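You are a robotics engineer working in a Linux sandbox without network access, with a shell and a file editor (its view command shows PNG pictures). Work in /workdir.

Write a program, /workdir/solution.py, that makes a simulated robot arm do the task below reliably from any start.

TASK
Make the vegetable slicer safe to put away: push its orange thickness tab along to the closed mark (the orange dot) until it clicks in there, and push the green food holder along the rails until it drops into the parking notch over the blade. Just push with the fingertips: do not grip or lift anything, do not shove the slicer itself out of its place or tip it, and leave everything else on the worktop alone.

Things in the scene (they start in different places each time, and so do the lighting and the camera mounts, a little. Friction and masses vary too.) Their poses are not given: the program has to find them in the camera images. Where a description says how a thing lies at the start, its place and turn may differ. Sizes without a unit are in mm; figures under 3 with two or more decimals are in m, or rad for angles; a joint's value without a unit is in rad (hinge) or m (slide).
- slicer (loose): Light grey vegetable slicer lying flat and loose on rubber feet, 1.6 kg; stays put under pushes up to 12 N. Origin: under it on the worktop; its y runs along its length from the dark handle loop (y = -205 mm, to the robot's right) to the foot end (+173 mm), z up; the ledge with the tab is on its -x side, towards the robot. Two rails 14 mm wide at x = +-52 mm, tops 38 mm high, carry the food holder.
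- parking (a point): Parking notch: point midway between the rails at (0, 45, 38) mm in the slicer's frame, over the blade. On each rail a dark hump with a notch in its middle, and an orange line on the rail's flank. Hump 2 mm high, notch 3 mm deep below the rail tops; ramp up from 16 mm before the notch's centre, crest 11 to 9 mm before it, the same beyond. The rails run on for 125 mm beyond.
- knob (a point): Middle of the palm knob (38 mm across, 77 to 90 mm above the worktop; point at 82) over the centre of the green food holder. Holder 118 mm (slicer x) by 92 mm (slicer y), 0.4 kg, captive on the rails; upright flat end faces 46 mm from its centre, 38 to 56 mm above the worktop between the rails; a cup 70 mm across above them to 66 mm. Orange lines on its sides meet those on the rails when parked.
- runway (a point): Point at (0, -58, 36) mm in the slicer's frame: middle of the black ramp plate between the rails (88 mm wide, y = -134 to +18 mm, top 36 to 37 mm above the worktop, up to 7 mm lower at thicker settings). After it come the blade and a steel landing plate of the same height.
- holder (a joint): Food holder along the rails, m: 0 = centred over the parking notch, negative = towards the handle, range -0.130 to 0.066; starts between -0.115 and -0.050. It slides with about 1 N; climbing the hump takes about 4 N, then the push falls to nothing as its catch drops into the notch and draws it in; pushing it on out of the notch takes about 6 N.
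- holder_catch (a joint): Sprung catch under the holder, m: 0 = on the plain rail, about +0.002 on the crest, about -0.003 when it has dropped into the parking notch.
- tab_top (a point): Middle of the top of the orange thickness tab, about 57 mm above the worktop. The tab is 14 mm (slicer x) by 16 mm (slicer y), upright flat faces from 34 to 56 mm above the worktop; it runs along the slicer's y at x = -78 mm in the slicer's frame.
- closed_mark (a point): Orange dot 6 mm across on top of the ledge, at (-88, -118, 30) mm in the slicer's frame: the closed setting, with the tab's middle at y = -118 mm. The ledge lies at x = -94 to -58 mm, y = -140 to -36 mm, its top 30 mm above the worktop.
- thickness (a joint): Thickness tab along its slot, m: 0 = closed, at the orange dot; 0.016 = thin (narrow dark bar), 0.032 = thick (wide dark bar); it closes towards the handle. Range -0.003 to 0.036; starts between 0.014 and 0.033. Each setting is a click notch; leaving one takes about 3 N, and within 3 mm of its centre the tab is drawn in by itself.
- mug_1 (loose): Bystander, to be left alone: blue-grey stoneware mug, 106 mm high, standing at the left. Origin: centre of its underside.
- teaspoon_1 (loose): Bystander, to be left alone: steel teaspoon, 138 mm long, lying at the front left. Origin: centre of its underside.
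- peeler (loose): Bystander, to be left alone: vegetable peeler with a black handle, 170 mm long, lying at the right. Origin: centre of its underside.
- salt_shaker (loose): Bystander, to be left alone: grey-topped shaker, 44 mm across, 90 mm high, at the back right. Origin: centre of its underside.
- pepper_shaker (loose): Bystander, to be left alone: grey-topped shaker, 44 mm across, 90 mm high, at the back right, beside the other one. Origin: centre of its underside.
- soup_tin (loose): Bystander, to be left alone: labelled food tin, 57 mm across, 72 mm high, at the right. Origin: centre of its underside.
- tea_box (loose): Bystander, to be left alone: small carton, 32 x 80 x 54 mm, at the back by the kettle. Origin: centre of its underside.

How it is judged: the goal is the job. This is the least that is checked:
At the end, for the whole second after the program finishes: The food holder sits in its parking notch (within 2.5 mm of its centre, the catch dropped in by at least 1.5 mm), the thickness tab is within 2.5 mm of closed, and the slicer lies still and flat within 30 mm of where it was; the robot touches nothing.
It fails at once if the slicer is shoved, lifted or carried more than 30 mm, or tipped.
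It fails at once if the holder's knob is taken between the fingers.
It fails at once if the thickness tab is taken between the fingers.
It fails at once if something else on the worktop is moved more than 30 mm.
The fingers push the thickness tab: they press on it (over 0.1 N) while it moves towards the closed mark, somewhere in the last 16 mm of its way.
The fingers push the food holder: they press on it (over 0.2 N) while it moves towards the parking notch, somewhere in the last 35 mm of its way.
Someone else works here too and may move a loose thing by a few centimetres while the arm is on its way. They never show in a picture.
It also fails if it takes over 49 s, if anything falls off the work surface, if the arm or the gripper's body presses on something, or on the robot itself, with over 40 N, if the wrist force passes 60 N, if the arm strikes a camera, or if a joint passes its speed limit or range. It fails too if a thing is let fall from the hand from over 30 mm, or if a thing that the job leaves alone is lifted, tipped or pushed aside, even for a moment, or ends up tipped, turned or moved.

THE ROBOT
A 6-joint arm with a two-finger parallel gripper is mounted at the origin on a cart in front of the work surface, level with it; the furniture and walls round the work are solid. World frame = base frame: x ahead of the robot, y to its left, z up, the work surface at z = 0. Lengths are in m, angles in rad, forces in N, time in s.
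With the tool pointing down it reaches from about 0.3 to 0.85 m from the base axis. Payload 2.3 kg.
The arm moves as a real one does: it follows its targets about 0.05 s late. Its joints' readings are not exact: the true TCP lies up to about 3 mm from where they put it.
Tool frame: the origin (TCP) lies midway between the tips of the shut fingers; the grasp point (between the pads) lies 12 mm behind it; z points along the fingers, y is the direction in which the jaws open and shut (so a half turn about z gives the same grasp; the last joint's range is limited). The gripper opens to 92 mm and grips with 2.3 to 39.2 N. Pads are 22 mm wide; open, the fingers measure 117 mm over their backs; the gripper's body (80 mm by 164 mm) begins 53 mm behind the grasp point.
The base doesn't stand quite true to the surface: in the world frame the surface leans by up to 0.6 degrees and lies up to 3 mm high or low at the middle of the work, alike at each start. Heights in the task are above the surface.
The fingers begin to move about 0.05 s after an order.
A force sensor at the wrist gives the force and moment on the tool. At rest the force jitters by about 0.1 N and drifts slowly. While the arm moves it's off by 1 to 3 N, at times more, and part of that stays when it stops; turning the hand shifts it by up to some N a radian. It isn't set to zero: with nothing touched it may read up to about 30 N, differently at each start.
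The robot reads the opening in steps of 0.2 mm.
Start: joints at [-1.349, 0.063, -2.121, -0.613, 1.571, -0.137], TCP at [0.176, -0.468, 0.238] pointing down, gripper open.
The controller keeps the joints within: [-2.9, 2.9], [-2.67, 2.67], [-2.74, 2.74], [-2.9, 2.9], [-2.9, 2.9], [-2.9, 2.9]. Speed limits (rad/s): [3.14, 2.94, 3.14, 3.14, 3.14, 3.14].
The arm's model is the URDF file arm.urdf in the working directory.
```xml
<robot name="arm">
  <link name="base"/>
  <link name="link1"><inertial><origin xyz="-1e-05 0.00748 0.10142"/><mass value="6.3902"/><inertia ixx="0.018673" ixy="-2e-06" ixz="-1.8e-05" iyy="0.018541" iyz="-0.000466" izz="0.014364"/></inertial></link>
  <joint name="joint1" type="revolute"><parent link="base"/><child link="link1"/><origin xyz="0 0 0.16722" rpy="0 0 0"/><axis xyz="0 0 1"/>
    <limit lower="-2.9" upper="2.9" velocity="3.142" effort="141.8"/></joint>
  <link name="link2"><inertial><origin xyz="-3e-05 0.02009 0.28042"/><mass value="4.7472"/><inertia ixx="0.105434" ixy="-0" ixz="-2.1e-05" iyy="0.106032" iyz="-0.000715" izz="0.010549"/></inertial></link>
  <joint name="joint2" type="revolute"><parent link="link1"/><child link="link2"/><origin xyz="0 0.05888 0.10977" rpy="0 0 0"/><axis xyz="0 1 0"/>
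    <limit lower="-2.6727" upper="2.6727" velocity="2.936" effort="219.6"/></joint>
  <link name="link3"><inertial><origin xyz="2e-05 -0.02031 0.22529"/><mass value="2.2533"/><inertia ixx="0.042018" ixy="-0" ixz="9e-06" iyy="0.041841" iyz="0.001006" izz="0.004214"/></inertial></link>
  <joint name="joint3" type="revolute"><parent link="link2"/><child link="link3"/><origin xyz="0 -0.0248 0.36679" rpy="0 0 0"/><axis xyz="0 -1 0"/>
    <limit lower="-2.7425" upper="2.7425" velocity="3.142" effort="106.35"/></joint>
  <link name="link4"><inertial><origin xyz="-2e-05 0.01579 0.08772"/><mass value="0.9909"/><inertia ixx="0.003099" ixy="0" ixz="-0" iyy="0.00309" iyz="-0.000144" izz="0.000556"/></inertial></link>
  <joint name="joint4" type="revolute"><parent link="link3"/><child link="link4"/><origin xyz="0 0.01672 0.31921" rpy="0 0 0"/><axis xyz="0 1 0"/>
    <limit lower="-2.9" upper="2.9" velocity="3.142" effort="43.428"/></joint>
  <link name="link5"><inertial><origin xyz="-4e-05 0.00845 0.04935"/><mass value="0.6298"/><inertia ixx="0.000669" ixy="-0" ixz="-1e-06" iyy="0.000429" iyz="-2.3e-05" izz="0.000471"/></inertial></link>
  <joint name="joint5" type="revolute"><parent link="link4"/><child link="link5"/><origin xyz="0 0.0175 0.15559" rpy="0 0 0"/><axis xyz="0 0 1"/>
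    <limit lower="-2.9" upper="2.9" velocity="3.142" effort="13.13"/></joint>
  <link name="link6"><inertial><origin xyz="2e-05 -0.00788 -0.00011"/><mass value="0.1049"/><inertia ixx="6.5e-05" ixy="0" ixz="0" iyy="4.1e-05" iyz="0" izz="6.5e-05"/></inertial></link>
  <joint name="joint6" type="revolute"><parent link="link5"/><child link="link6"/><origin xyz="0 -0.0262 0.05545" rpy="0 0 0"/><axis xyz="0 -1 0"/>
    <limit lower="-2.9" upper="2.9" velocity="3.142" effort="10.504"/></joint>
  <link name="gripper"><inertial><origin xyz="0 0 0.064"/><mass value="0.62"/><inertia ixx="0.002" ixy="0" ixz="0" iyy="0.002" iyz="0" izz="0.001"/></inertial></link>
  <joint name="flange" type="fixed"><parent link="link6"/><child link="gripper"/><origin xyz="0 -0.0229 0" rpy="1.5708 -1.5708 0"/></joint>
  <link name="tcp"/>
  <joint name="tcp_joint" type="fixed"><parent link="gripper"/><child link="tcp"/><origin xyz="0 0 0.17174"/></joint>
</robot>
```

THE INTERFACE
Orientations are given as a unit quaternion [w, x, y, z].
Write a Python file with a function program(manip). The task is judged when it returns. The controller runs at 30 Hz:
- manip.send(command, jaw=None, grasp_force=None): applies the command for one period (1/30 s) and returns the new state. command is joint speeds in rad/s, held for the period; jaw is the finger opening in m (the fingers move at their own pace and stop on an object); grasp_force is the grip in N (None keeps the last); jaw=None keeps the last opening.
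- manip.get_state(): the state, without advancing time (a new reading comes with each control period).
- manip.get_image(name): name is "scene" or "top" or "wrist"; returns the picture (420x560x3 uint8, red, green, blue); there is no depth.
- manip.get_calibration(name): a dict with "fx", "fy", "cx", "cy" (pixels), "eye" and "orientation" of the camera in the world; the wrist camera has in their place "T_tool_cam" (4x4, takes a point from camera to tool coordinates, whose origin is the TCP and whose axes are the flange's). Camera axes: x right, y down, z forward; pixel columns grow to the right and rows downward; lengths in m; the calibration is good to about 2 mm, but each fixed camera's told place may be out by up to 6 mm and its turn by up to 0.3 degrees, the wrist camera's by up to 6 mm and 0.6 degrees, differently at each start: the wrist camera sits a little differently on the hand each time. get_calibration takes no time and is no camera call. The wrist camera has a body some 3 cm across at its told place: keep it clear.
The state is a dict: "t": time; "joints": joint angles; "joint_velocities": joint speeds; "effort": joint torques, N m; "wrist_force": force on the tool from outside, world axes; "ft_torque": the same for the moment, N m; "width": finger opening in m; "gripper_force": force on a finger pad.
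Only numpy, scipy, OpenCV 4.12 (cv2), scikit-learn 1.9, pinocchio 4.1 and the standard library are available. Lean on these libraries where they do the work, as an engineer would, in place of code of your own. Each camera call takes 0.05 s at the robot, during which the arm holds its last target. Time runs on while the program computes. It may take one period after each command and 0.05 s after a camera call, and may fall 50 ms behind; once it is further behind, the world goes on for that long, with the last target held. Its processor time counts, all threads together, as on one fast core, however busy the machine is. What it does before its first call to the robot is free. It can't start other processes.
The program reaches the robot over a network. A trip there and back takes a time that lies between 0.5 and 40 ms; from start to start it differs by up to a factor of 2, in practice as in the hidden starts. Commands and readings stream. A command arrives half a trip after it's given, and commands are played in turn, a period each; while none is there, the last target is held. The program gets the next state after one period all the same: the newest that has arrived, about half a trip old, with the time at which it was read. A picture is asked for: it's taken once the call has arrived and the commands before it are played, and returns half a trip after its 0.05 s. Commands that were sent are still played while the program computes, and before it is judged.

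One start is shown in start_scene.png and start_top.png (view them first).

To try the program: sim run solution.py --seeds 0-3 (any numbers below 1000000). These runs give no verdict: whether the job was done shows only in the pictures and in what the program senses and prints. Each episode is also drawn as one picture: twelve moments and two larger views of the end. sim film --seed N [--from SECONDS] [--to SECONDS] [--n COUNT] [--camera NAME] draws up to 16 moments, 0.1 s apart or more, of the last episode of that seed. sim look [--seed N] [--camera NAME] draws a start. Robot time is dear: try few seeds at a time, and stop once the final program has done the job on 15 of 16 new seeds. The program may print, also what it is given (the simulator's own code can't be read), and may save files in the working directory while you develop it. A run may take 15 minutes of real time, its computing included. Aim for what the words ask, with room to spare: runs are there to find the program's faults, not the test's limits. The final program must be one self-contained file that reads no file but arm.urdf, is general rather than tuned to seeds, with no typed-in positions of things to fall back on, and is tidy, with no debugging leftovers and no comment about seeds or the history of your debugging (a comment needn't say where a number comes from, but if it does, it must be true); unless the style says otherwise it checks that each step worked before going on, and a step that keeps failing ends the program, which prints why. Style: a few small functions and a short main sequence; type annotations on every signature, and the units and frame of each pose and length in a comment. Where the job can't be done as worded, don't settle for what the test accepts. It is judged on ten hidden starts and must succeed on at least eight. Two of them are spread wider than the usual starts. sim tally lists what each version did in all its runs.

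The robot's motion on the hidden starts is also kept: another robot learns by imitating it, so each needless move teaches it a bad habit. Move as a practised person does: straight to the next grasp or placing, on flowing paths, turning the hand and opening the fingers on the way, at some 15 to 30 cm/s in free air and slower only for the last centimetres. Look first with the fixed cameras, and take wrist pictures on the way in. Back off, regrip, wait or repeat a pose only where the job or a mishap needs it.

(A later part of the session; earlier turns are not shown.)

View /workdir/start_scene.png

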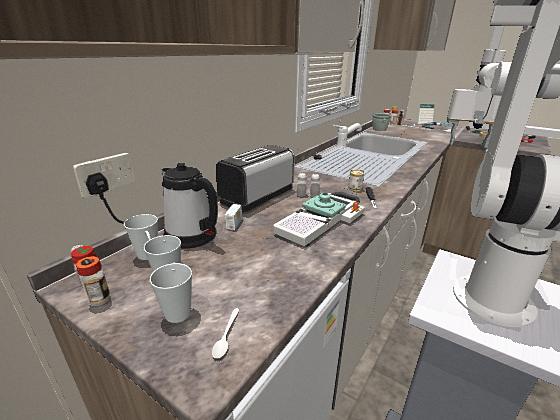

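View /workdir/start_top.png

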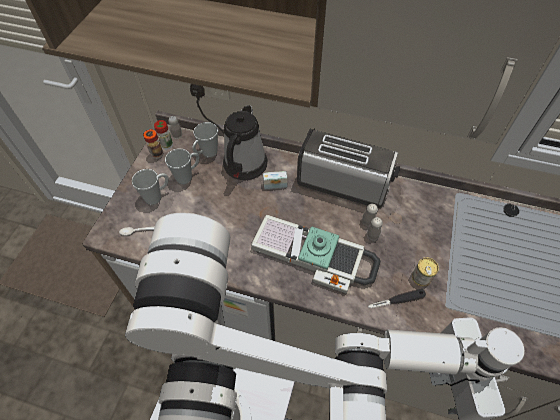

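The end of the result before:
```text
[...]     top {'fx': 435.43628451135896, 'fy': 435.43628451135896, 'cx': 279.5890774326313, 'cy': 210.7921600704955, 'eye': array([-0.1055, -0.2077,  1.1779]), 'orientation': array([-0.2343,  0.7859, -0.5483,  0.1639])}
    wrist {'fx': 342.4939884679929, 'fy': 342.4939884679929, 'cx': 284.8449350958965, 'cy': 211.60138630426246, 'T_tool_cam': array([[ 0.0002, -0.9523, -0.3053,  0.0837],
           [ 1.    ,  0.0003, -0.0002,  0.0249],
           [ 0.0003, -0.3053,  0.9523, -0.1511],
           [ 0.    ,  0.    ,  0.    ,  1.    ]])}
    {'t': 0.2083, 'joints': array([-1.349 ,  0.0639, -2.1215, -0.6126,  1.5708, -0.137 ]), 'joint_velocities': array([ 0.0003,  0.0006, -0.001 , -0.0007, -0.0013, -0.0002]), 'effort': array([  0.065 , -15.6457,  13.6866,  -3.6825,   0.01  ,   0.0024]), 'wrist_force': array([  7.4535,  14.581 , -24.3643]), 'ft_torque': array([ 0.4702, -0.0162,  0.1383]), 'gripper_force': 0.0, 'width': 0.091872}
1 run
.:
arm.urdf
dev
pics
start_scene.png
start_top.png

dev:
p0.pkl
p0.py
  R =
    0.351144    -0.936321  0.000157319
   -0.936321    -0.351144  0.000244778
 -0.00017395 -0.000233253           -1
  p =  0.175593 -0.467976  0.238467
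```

```bash
cd /workdir; cat > dev/a.py <<'E'
import pickle,cv2,numpy as np
from scipy.spatial.transform import Rotation as Ro
d=pickle.load(open('dev/p0.pkl','rb'))
out=[]
for n in('top','scene'):
    c,im=d[n];R=Ro.from_quat(np.roll(c['orientation'],-1)).as_matrix()
    X,Y=np.meshgrid(np.arange(.95,.25,-.001),np.arange(.45,-.45,-.001),indexing='ij')
    P=(np.stack([X,Y,X*0+.045],-1)-c['eye'])@R
    o=cv2.remap(im,(c['fx']*P[...,0]/P[...,2]+c['cx']).astype('f4'),(c['fy']*P[...,1]/P[...,2]+c['cy']).astype('f4'),cv2.INTER_LINEAR)
    h=cv2.cvtColor(o,cv2.COLOR_RGB2HSV)
    g=cv2.inRange(h,(65,55,50),(90,255,255));r=cv2.inRange(h,(4,150,90),(20,255,255))
    print(np.percentile(h[g>0],[5,50,95],axis=0))
    out.append(np.hstack([o,np.dstack([r,g,g*0])]))
cv2.imwrite('pics/m.png',np.vstack(out)[...,::-1])
E
python3 dev/a.py
```

View /workdir/pics/m.png

```text
[[ 82.  60. 100.]
 [ 83.  67. 181.]
 [ 84.  71. 199.]]
[[ 84.  55. 145.]
 [ 85.  57. 200.]
 [ 87.  61. 213.]]
```

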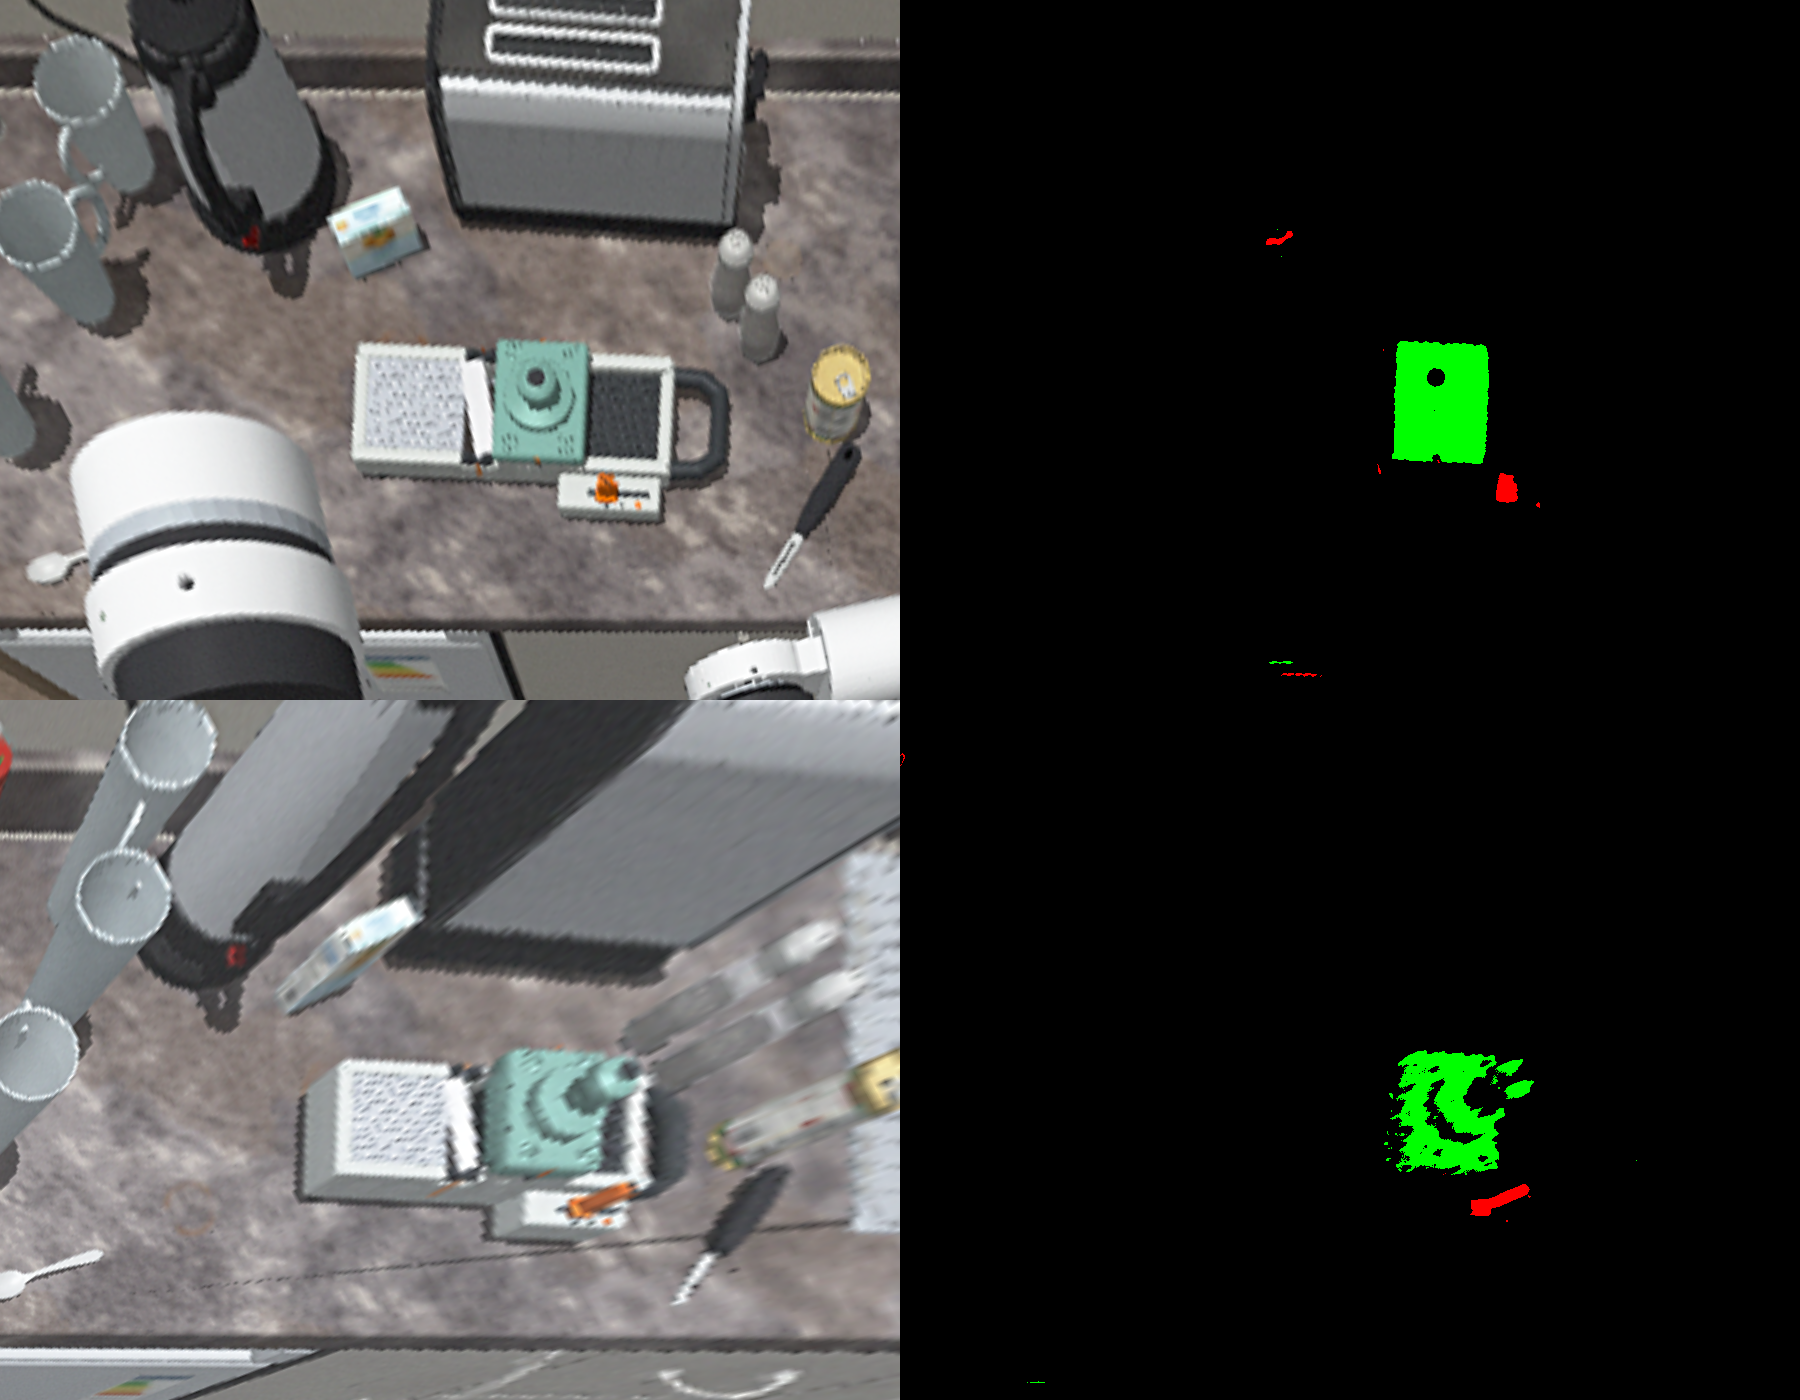

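```bash
cd /workdir; cat > dev/lib.py <<'E'
import numpy as np, pickle, cv2, pinocchio as pin
from scipy.spatial.transform import Rotation as Ro
M=pin.buildModelFromUrdf('arm.urdf');D=M.createData();F=M.getFrameId('tcp');DT=1/30
def fk(q):
    pin.framesForwardKinematics(M,D,q);return D.oMf[F].homogeneous.copy()
def ik(q,p):
    c,s=np.cos(p[3]),np.sin(p[3]);R=np.array([[c,s,0],[s,-c,0],[0,0,-1]])
    for _ in range(3):
        T=fk(q);e=np.r_[p[:3]-T[:3,3],pin.log3(R@T[:3,:3].T)]
        q=q+np.linalg.solve(pin.computeFrameJacobian(M,D,q,F,pin.LOCAL_WORLD_ALIGNED),e)
    return q
def coarse(c,im):
    R=Ro.from_quat(np.roll(c['orientation'],-1)).as_matrix()
    g=cv2.inRange(cv2.cvtColor(im,cv2.COLOR_RGB2HSV),(70,42,50),(92,255,255))
    k=max(cv2.findContours(g,0,1)[0],key=cv2.contourArea)[:,0]
    r=np.c_[(k[:,0]-c['cx'])/c['fx'],(k[:,1]-c['cy'])/c['fy'],np.ones(len(k))]@R.T
    P=c['eye']+r*((.05-c['eye'][2])/r[:,2:])
    (x,y),s,a=cv2.minAreaRect(P[:,:2].astype('f4'))
    return x,y,np.radians((a+45)%90-45)
class A:
    def __init__(s,m):
        s.m=m;s.q=m.get_state()['joints'].copy();T=fk(s.q);s.p=np.r_[T[:3,3],np.arctan2(T[1,0],T[0,0])];s.log=[];s.pics=[]
    def go(s,p,T):
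        n=int(T*30);p0=s.p
        for i in range(1,n+1):
            u=i/n;u=u*u*(3-2*u);s.p=p0+(p-p0)*u;q=ik(s.q,s.p);st=s.m.send((q-s.q)/DT,jaw=0.);s.q=q;s.log.append((s.p,q,st))
    def pic(s):
        s.go(s.p,.2);im=s.m.get_image('wrist');s.pics.append((im,s.m.get_state(),s.q))
E
cat dev/lib.py - > dev/p1.py <<'E'
def program(manip):
    d={n:(manip.get_calibration(n),manip.get_image(n)) for n in ("scene","top","wrist")}
    x,y,a=coarse(*d['top']);print(x,y,a)
    c,s=np.cos(a),np.sin(a);P=lambda u,v,z:np.array([x+c*u-s*v,y+s*u+c*v,z,a])
    r=A(manip)
    r.go(P(-.06,-.11,.16),2.6);r.pic()
    r.go(P(-.02,-.07,.10),.8);r.pic()
    r.go(P(-.08,-.02,.09),.8);r.pic()
    d['top2']=manip.get_image('top');d['scene2']=manip.get_image('scene')
    d['log']=r.log;d['pics']=r.pics
    pickle.dump(d,open(f"/workdir/dev/p1_{int(y*1000)}.pkl","wb"))
E
sim run dev/p1.py --seeds 0-1; ls dev; python3 -c "
import pickle,glob,cv2,numpy as np
ds=[pickle.load(open(f,'rb')) for f in sorted(glob.glob('dev/p1_*.pkl'))]
cv2.imwrite('pics/m.png',cv2.resize(np.hstack([np.vstack([p[0] for p in d['pics']]) for d in ds]),None,fx=1.5,fy=1.5,interpolation=cv2.INTER_CUBIC)[...,::-1])"
```

View /workdir/pics/m.png

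```text
seed 0: ran (6.69 s)
  peaks (forces smoothed over 0.04 s; joint_speed as a share of its limit): {'wrist_N': 0.62, 'joint_speed': 0.16}
  printed:
    0.545506477355957 -0.09111665189266205 -0.046407179891284775
seed 1: ran (6.77 s)
  peaks (forces smoothed over 0.04 s; joint_speed as a share of its limit): {'wrist_N': 0.59, 'joint_speed': 0.26}
  printed:
    0.5619022250175476 0.1297532618045807 0.1263386393810289
seed 0 drawn, picture: /workdir/pics/film_3_0.png
seed 1 drawn, picture: /workdir/pics/film_3_1.png
2 run
a.py
lib.py
p0.pkl
p0.py
p1.py
p1_-91.pkl
p1_129.pkl
```

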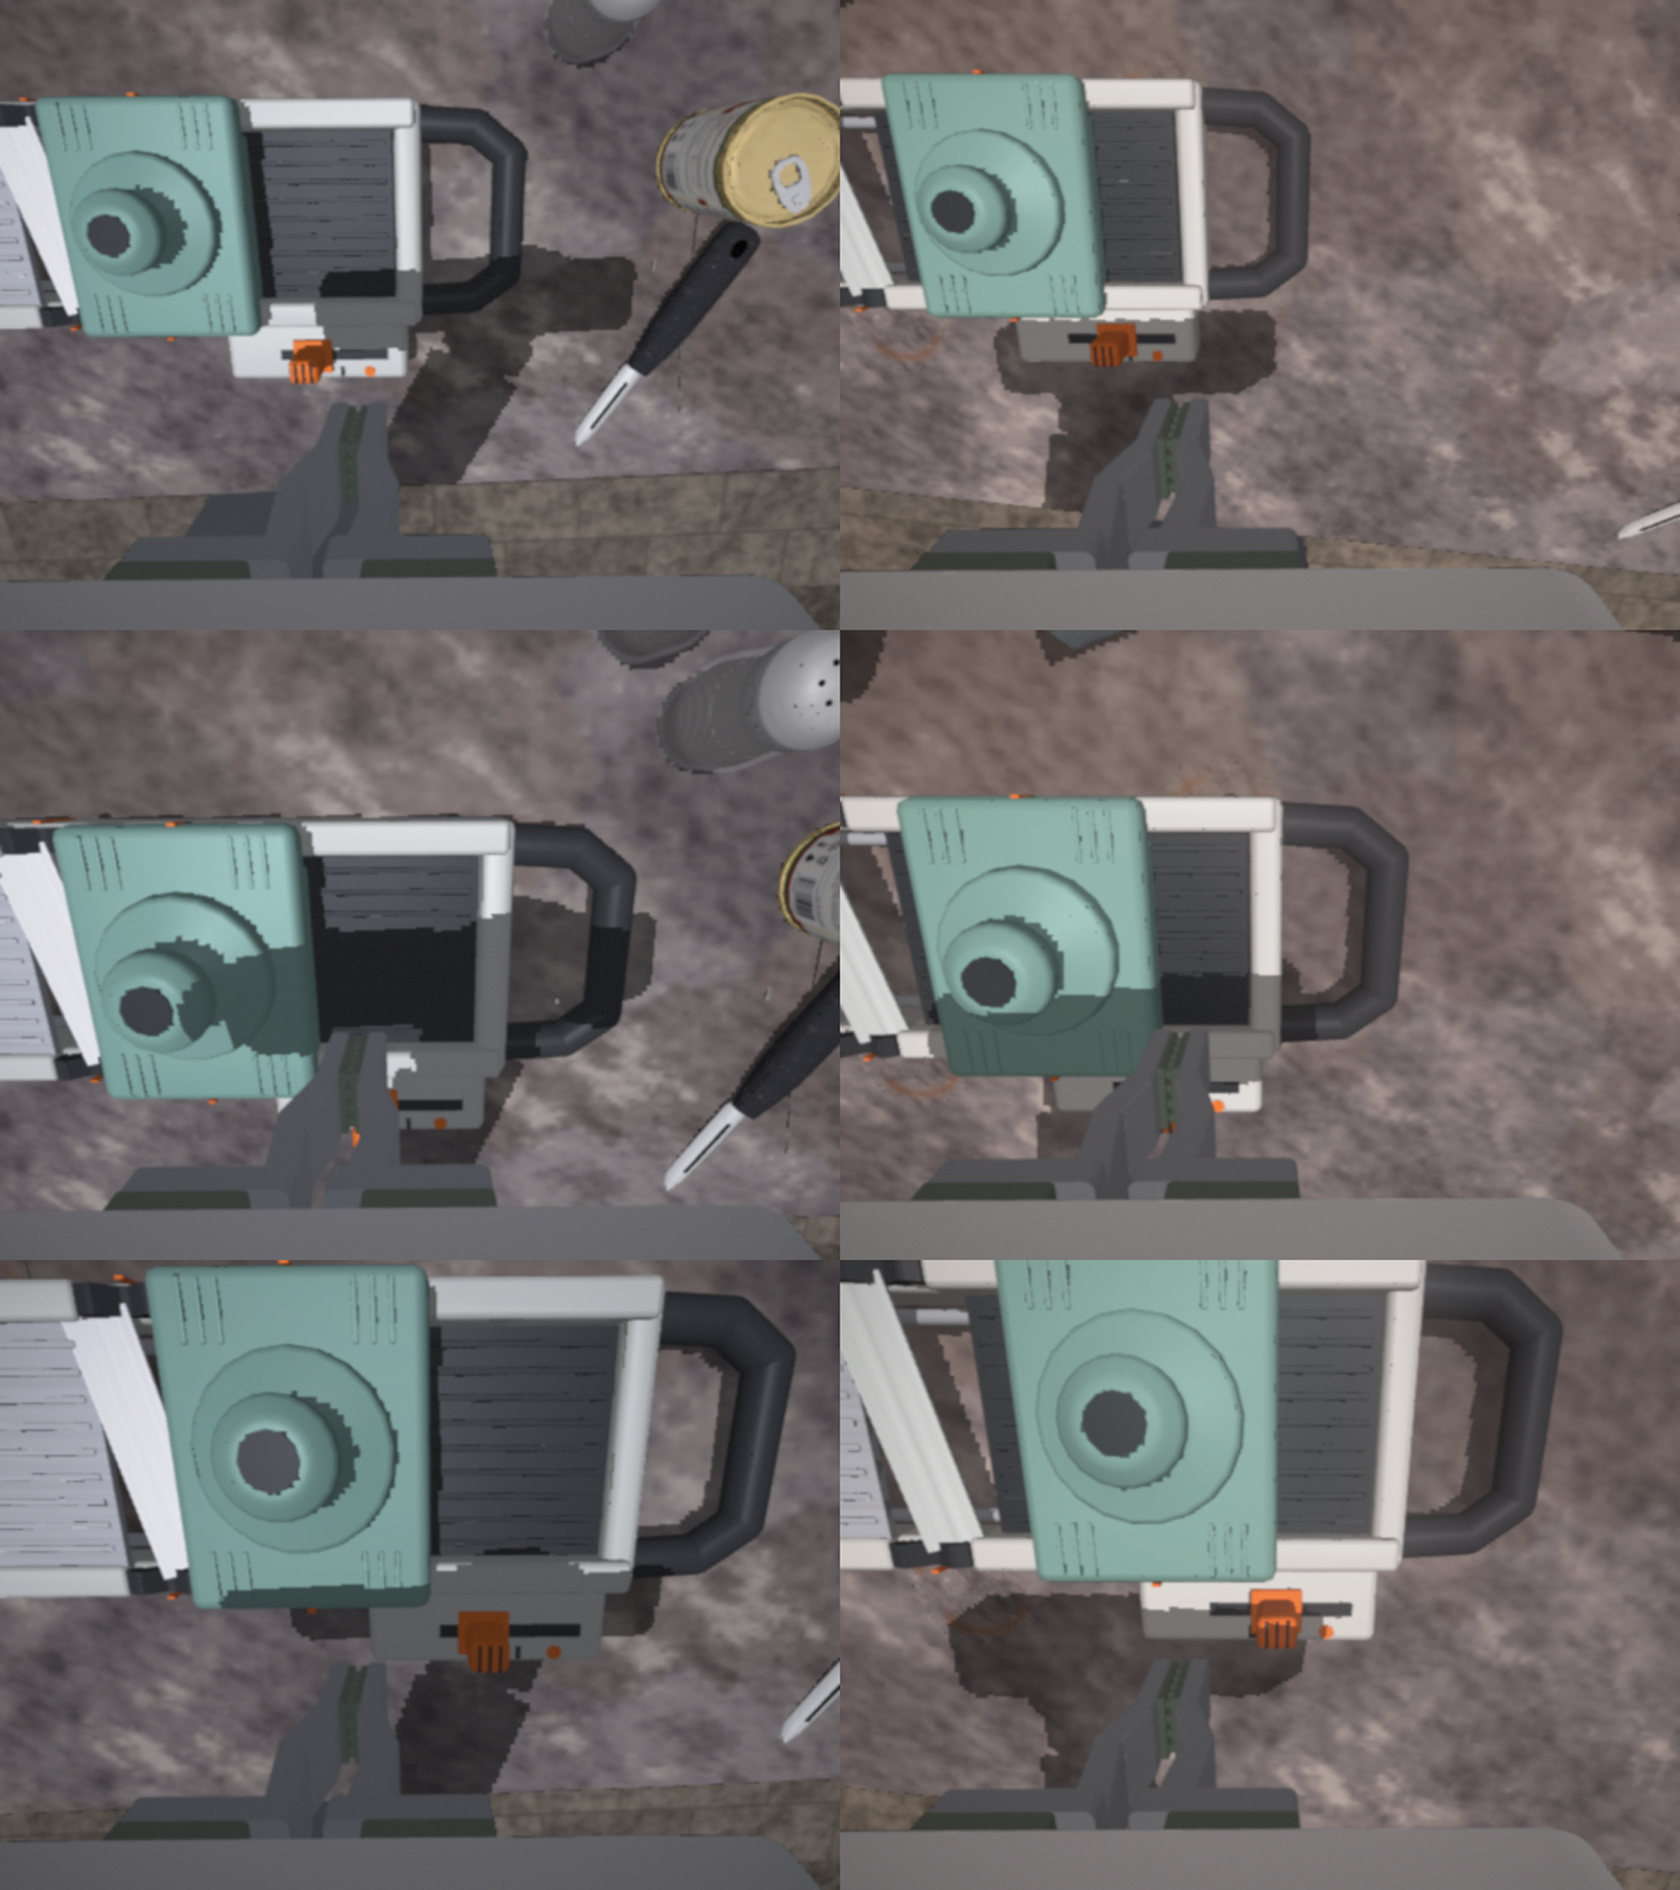

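```bash
cd /workdir; cat > dev/b.py <<'E'
import sys;sys.path.insert(0,'dev')
from lib import *
import glob
np.set_printoptions(precision=4,suppress=True,linewidth=160)
out=[];fi=[]
for f in sorted(glob.glob('dev/p1_*.pkl')):
    d=pickle.load(open(f,'rb'));c=d['wrist'][0];print(c)
    im,st,q=d['pics'][0];T=fk(st['joints'])@c['T_tool_cam']
    x,y,a=coarse(*d['top'])
    U,V=np.meshgrid(np.arange(.08,-.11,-.00033),np.arange(.08,-.2,-.00033),indexing='ij')
    P=(np.stack([x+np.cos(a)*U-np.sin(a)*V,y+np.sin(a)*U+np.cos(a)*V,U*0+.038],-1)-T[:3,3])@T[:3,:3]
    o=cv2.remap(im,(c['fx']*P[...,0]/P[...,2]+c['cx']).astype('f4'),(c['fy']*P[...,1]/P[...,2]+c['cy']).astype('f4'),cv2.INTER_CUBIC)
    z=cv2.resize(cv2.convertScaleAbs(im[215:375,165:285],alpha=1.5),None,fx=7,fy=7,interpolation=cv2.INTER_CUBIC)
    Ti=np.linalg.inv(c['T_tool_cam'])
    for yy in(-.01,0,.01):
      for zz in(0,-.01,-.02,-.03,-.04):
        p=Ti@[.011,yy,zz,1];cv2.circle(z,(int((c['fx']*p[0]/p[2]+c['cx']-165+.5)*7),int((c['fy']*p[1]/p[2]+c['cy']-215+.5)*7)),3,(255,0,0),-1)
    out.append(np.vstack([o[:,:840],z]))
    for p,q,s in d['log'][::6]: print(round(s['t'],2),p,(fk(s['joints'])[:3,3]-p[:3])*1000,s['wrist_force']-d['log'][0][2]['wrist_force'],s['width'])
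cv2.imwrite('pics/m.png',np.hstack(out)[...,::-1])
E
python3 dev/b.py
```

View /workdir/pics/m.png

View /workdir/pics/film_3_1.png

```text
{'fx': 342.4939884679929, 'fy': 342.4939884679929, 'cx': 284.8449350958965, 'cy': 211.60138630426246, 'T_tool_cam': array([[ 0.0002, -0.9523, -0.3053,  0.0837],
       [ 1.    ,  0.0003, -0.0002,  0.0249],
       [ 0.0003, -0.3053,  0.9523, -0.1511],
       [ 0.    ,  0.    ,  0.    ,  1.    ]])}
0.24 [ 0.1756 -0.4675  0.2376 -1.2115] [-0.154  -0.1228  0.0179] [0. 0. 0.] 0.091872
0.44 [ 0.1824 -0.4615  0.2359 -1.1856] [-3.9236 -3.8603  1.1958] [-0.4464 -0.348   0.2426] 0.07656
0.64 [ 0.1981 -0.4477  0.2319 -1.1257] [-6.1007 -5.8003  2.1611] [-0.623   0.5729  0.2398] 0.050634
0.84 [ 0.2209 -0.4275  0.2261 -1.0382] [-7.9013 -7.4601  2.8439] [-0.7436 -0.4711 -0.029 ] 0.02436
1.04 [ 0.2494 -0.4024  0.2189 -0.9296] [-9.503  -8.7478  3.2643] [-0.8153  0.391   0.3897] 0.00174
1.24 [ 0.2817 -0.3738  0.2106 -0.806 ] [-10.5978  -9.6094   4.0538] [-1.8529  0.4826 -0.1254] 0.000522
1.44 [ 0.3162 -0.3433  0.2018 -0.674 ] [-11.1031 -10.0146   4.5529] [-1.6023 -0.8908 -0.2454] 0.000522
1.64 [ 0.3513 -0.3123  0.1929 -0.5399] [-11.0936  -9.8467   4.4107] [-1.5989 -0.1868  1.1476] 0.000522
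1.84 [ 0.3853 -0.2823  0.1842 -0.41  ] [-11.3966  -8.2587   2.9309] [-2.2669 -0.3611 -0.3235] 0.000522
2.04 [ 0.4165 -0.2547  0.1763 -0.2907] [-10.2089  -7.316    2.6706] [-1.9856 -0.453  -0.2677] 0.000522
2.24 [ 0.4433 -0.231   0.1695 -0.1884] [-8.5748 -5.7736  2.1   ] [-2.6823 -1.2214  0.1231] 0.000522
2.44 [ 0.464  -0.2128  0.1642 -0.1094] [-6.1507 -4.0271  1.5968] [-3.0543 -0.4123 -0.6311] 0.000522
2.64 [ 0.4769 -0.2014  0.1609 -0.0602] [-2.7213 -2.5976  1.3269] [-3.0028 -1.1326 -0.3001] 0.000522
2.84 [ 0.4805 -0.1982  0.16   -0.0464] [ 0.4272 -0.1696  0.5818] [-3.051  -1.2435 -0.1341] 0.000522
3.12 [ 0.4807 -0.198   0.1597 -0.0464] [ 0.3923 -0.275   0.9345] [-3.1698 -1.5028 -0.1576] 0.000522
3.32 [ 0.4891 -0.1904  0.1477 -0.0464] [-3.2645 -5.0636  9.1635] [-3.129  -2.2536  0.3622] 0.000522
3.52 [ 0.504  -0.1768  0.1263 -0.0464] [-5.0812 -5.0602  7.6118] [-3.0092 -0.9863 -0.5581] 0.000522
3.72 [ 0.5176 -0.1644  0.1067 -0.0464] [-4.0102 -3.2804  4.1446] [-3.3833 -1.3479 -0.2806] 0.000522
3.92 [ 0.5223 -0.1601  0.1    -0.0464] [-0.1994  0.3588 -1.7544] [-2.9764 -0.9534 -0.806 ] 0.000522
4.19 [ 0.522  -0.1598  0.0999 -0.0464] [ 1.6945 -0.3036  2.2991] [-3.3161 -1.293  -0.0951] 0.000522
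4.39 [ 0.5104 -0.1493  0.0979 -0.0464] [ 7.7646 -7.0721  3.1415] [-3.1931 -1.3617 -0.0947] 0.000522
4.59 [ 0.4899 -0.1305  0.0944 -0.0464] [ 7.374  -7.489   2.1973] [-2.7991 -1.3532 -0.5818] 0.000522
4.79 [ 0.4711 -0.1133  0.0911 -0.0464] [ 5.0118 -5.3257  1.8474] [-3.5182 -1.3548 -0.3404] 0.000522
4.99 [ 0.4647 -0.1074  0.09   -0.0464] [-0.5051 -0.0821  0.4982] [-3.2487 -1.1451 -0.1016] 0.000522
{'fx': 342.4939884679929, 'fy': 342.4939884679929, 'cx': 284.8449350958965, 'cy': 211.60138630426246, 'T_tool_cam': array([[ 0.0002, -0.9523, -0.3053,  0.0837],
       [ 1.    ,  0.0003, -0.0002,  0.0249],
       [ 0.0003, -0.3053,  0.9523, -0.1511],
       [ 0.    ,  0.    ,  0.    ,  1.    ]])}
0.27 [ 0.1756 -0.4674  0.2376 -1.2114] [-0.1725 -0.23    0.0171] [0. 0. 0.] 0.091872
0.47 [ 0.1832 -0.4567  0.2359 -1.1816] [-4.7354 -7.0222  1.1442] [-0.1943 -0.0759  0.3341] 0.077604
0.67 [ 0.2007 -0.432   0.2319 -1.1129] [ -7.6774 -11.01     2.2212] [-0.4477 -0.011  -0.5879] 0.051678
0.87 [ 0.2263 -0.396   0.2261 -1.0125] [-10.1698 -14.5766   3.1524] [-0.0537  0.1571 -0.4595] 0.025404
1.07 [ 0.2581 -0.3511  0.2188 -0.8877] [-12.39   -17.326    3.6863] [-0.5172  0.0967  0.1419] 0.002088
1.27 [ 0.2942 -0.3002  0.2106 -0.7458] [-13.9295 -19.1401   4.1655] [0.7892 0.9942 0.3653] 0.000522
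1.47 [ 0.3328 -0.2458  0.2018 -0.5943] [-14.7266 -19.9985   4.5987] [ 1.1292  1.6539 -0.7875] 0.000522
1.67 [ 0.372  -0.1904  0.1929 -0.4402] [-14.6894 -19.9106   5.2476] [-0.3374  2.2686 -0.0429] 0.000522
1.87 [ 0.41   -0.1369  0.1842 -0.2911] [-15.2977 -17.9719   3.4433] [0.5369 1.9508 2.1281] 0.000522
2.07 [ 0.4448 -0.0877  0.1763 -0.1541] [-13.8156 -16.102    3.0796] [ 0.6813  2.2469 -0.0532] 0.000522
2.27 [ 0.4747 -0.0455  0.1695 -0.0367] [-11.7572 -13.173    2.4116] [1.6655 2.2293 0.5357] 0.000522
2.47 [ 0.4978 -0.0129  0.1642  0.054 ] [-8.841  -9.2831  1.7652] [ 0.9692  2.0822 -0.069 ] 0.000522
2.67 [0.5122 0.0074 0.1609 0.1105] [-4.644  -4.6711  1.3523] [0.8842 2.7952 0.6175] 0.000522
2.87 [0.5162 0.0131 0.16   0.1263] [0.6601 0.0469 1.0608] [0.8868 3.1095 0.0414] 0.000522
3.15 [0.5164 0.0133 0.1597 0.1263] [0.5879 0.091  1.5265] [0.6915 2.5894 0.1428] 0.000522
3.35 [0.5234 0.0223 0.1477 0.1263] [-3.4648 -5.859   9.1323] [-0.0881  1.6953  0.3963] 0.000522
3.55 [0.5357 0.0382 0.1263 0.1263] [-4.9418 -6.9696  8.5913] [ 0.5565  2.7782 -0.4087] 0.000522
3.75 [0.547  0.0528 0.1067 0.1263] [-4.1707 -5.0866  4.8534] [ 1.7048  2.8055 -0.2253] 0.000522
3.95 [0.5509 0.0578 0.1    0.1263] [-0.5565 -0.3013 -1.7497] [ 0.6769  2.658  -0.8075] 0.000522
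4.23 [0.5505 0.058  0.0999 0.1263] [ 1.8264 -0.0828  2.5732] [0.769  2.2884 0.0473] 0.000522
4.43 [0.5373 0.0664 0.0979 0.1263] [ 9.3976 -5.3362  3.1385] [1.2785 2.01   0.3798] 0.000522
4.63 [0.5139 0.0814 0.0944 0.1263] [ 9.2974 -6.1625  2.1106] [ 1.8719  2.5782 -0.005 ] 0.000522
4.83 [0.4924 0.0951 0.0911 0.1263] [ 6.4594 -4.3761  1.784 ] [0.6611 2.6872 0.2003] 0.000522
5.03 [0.4851 0.0998 0.09   0.1263] [-0.204   0.068   0.4659] [0.3318 2.6982 0.138 ] 0.000522
```

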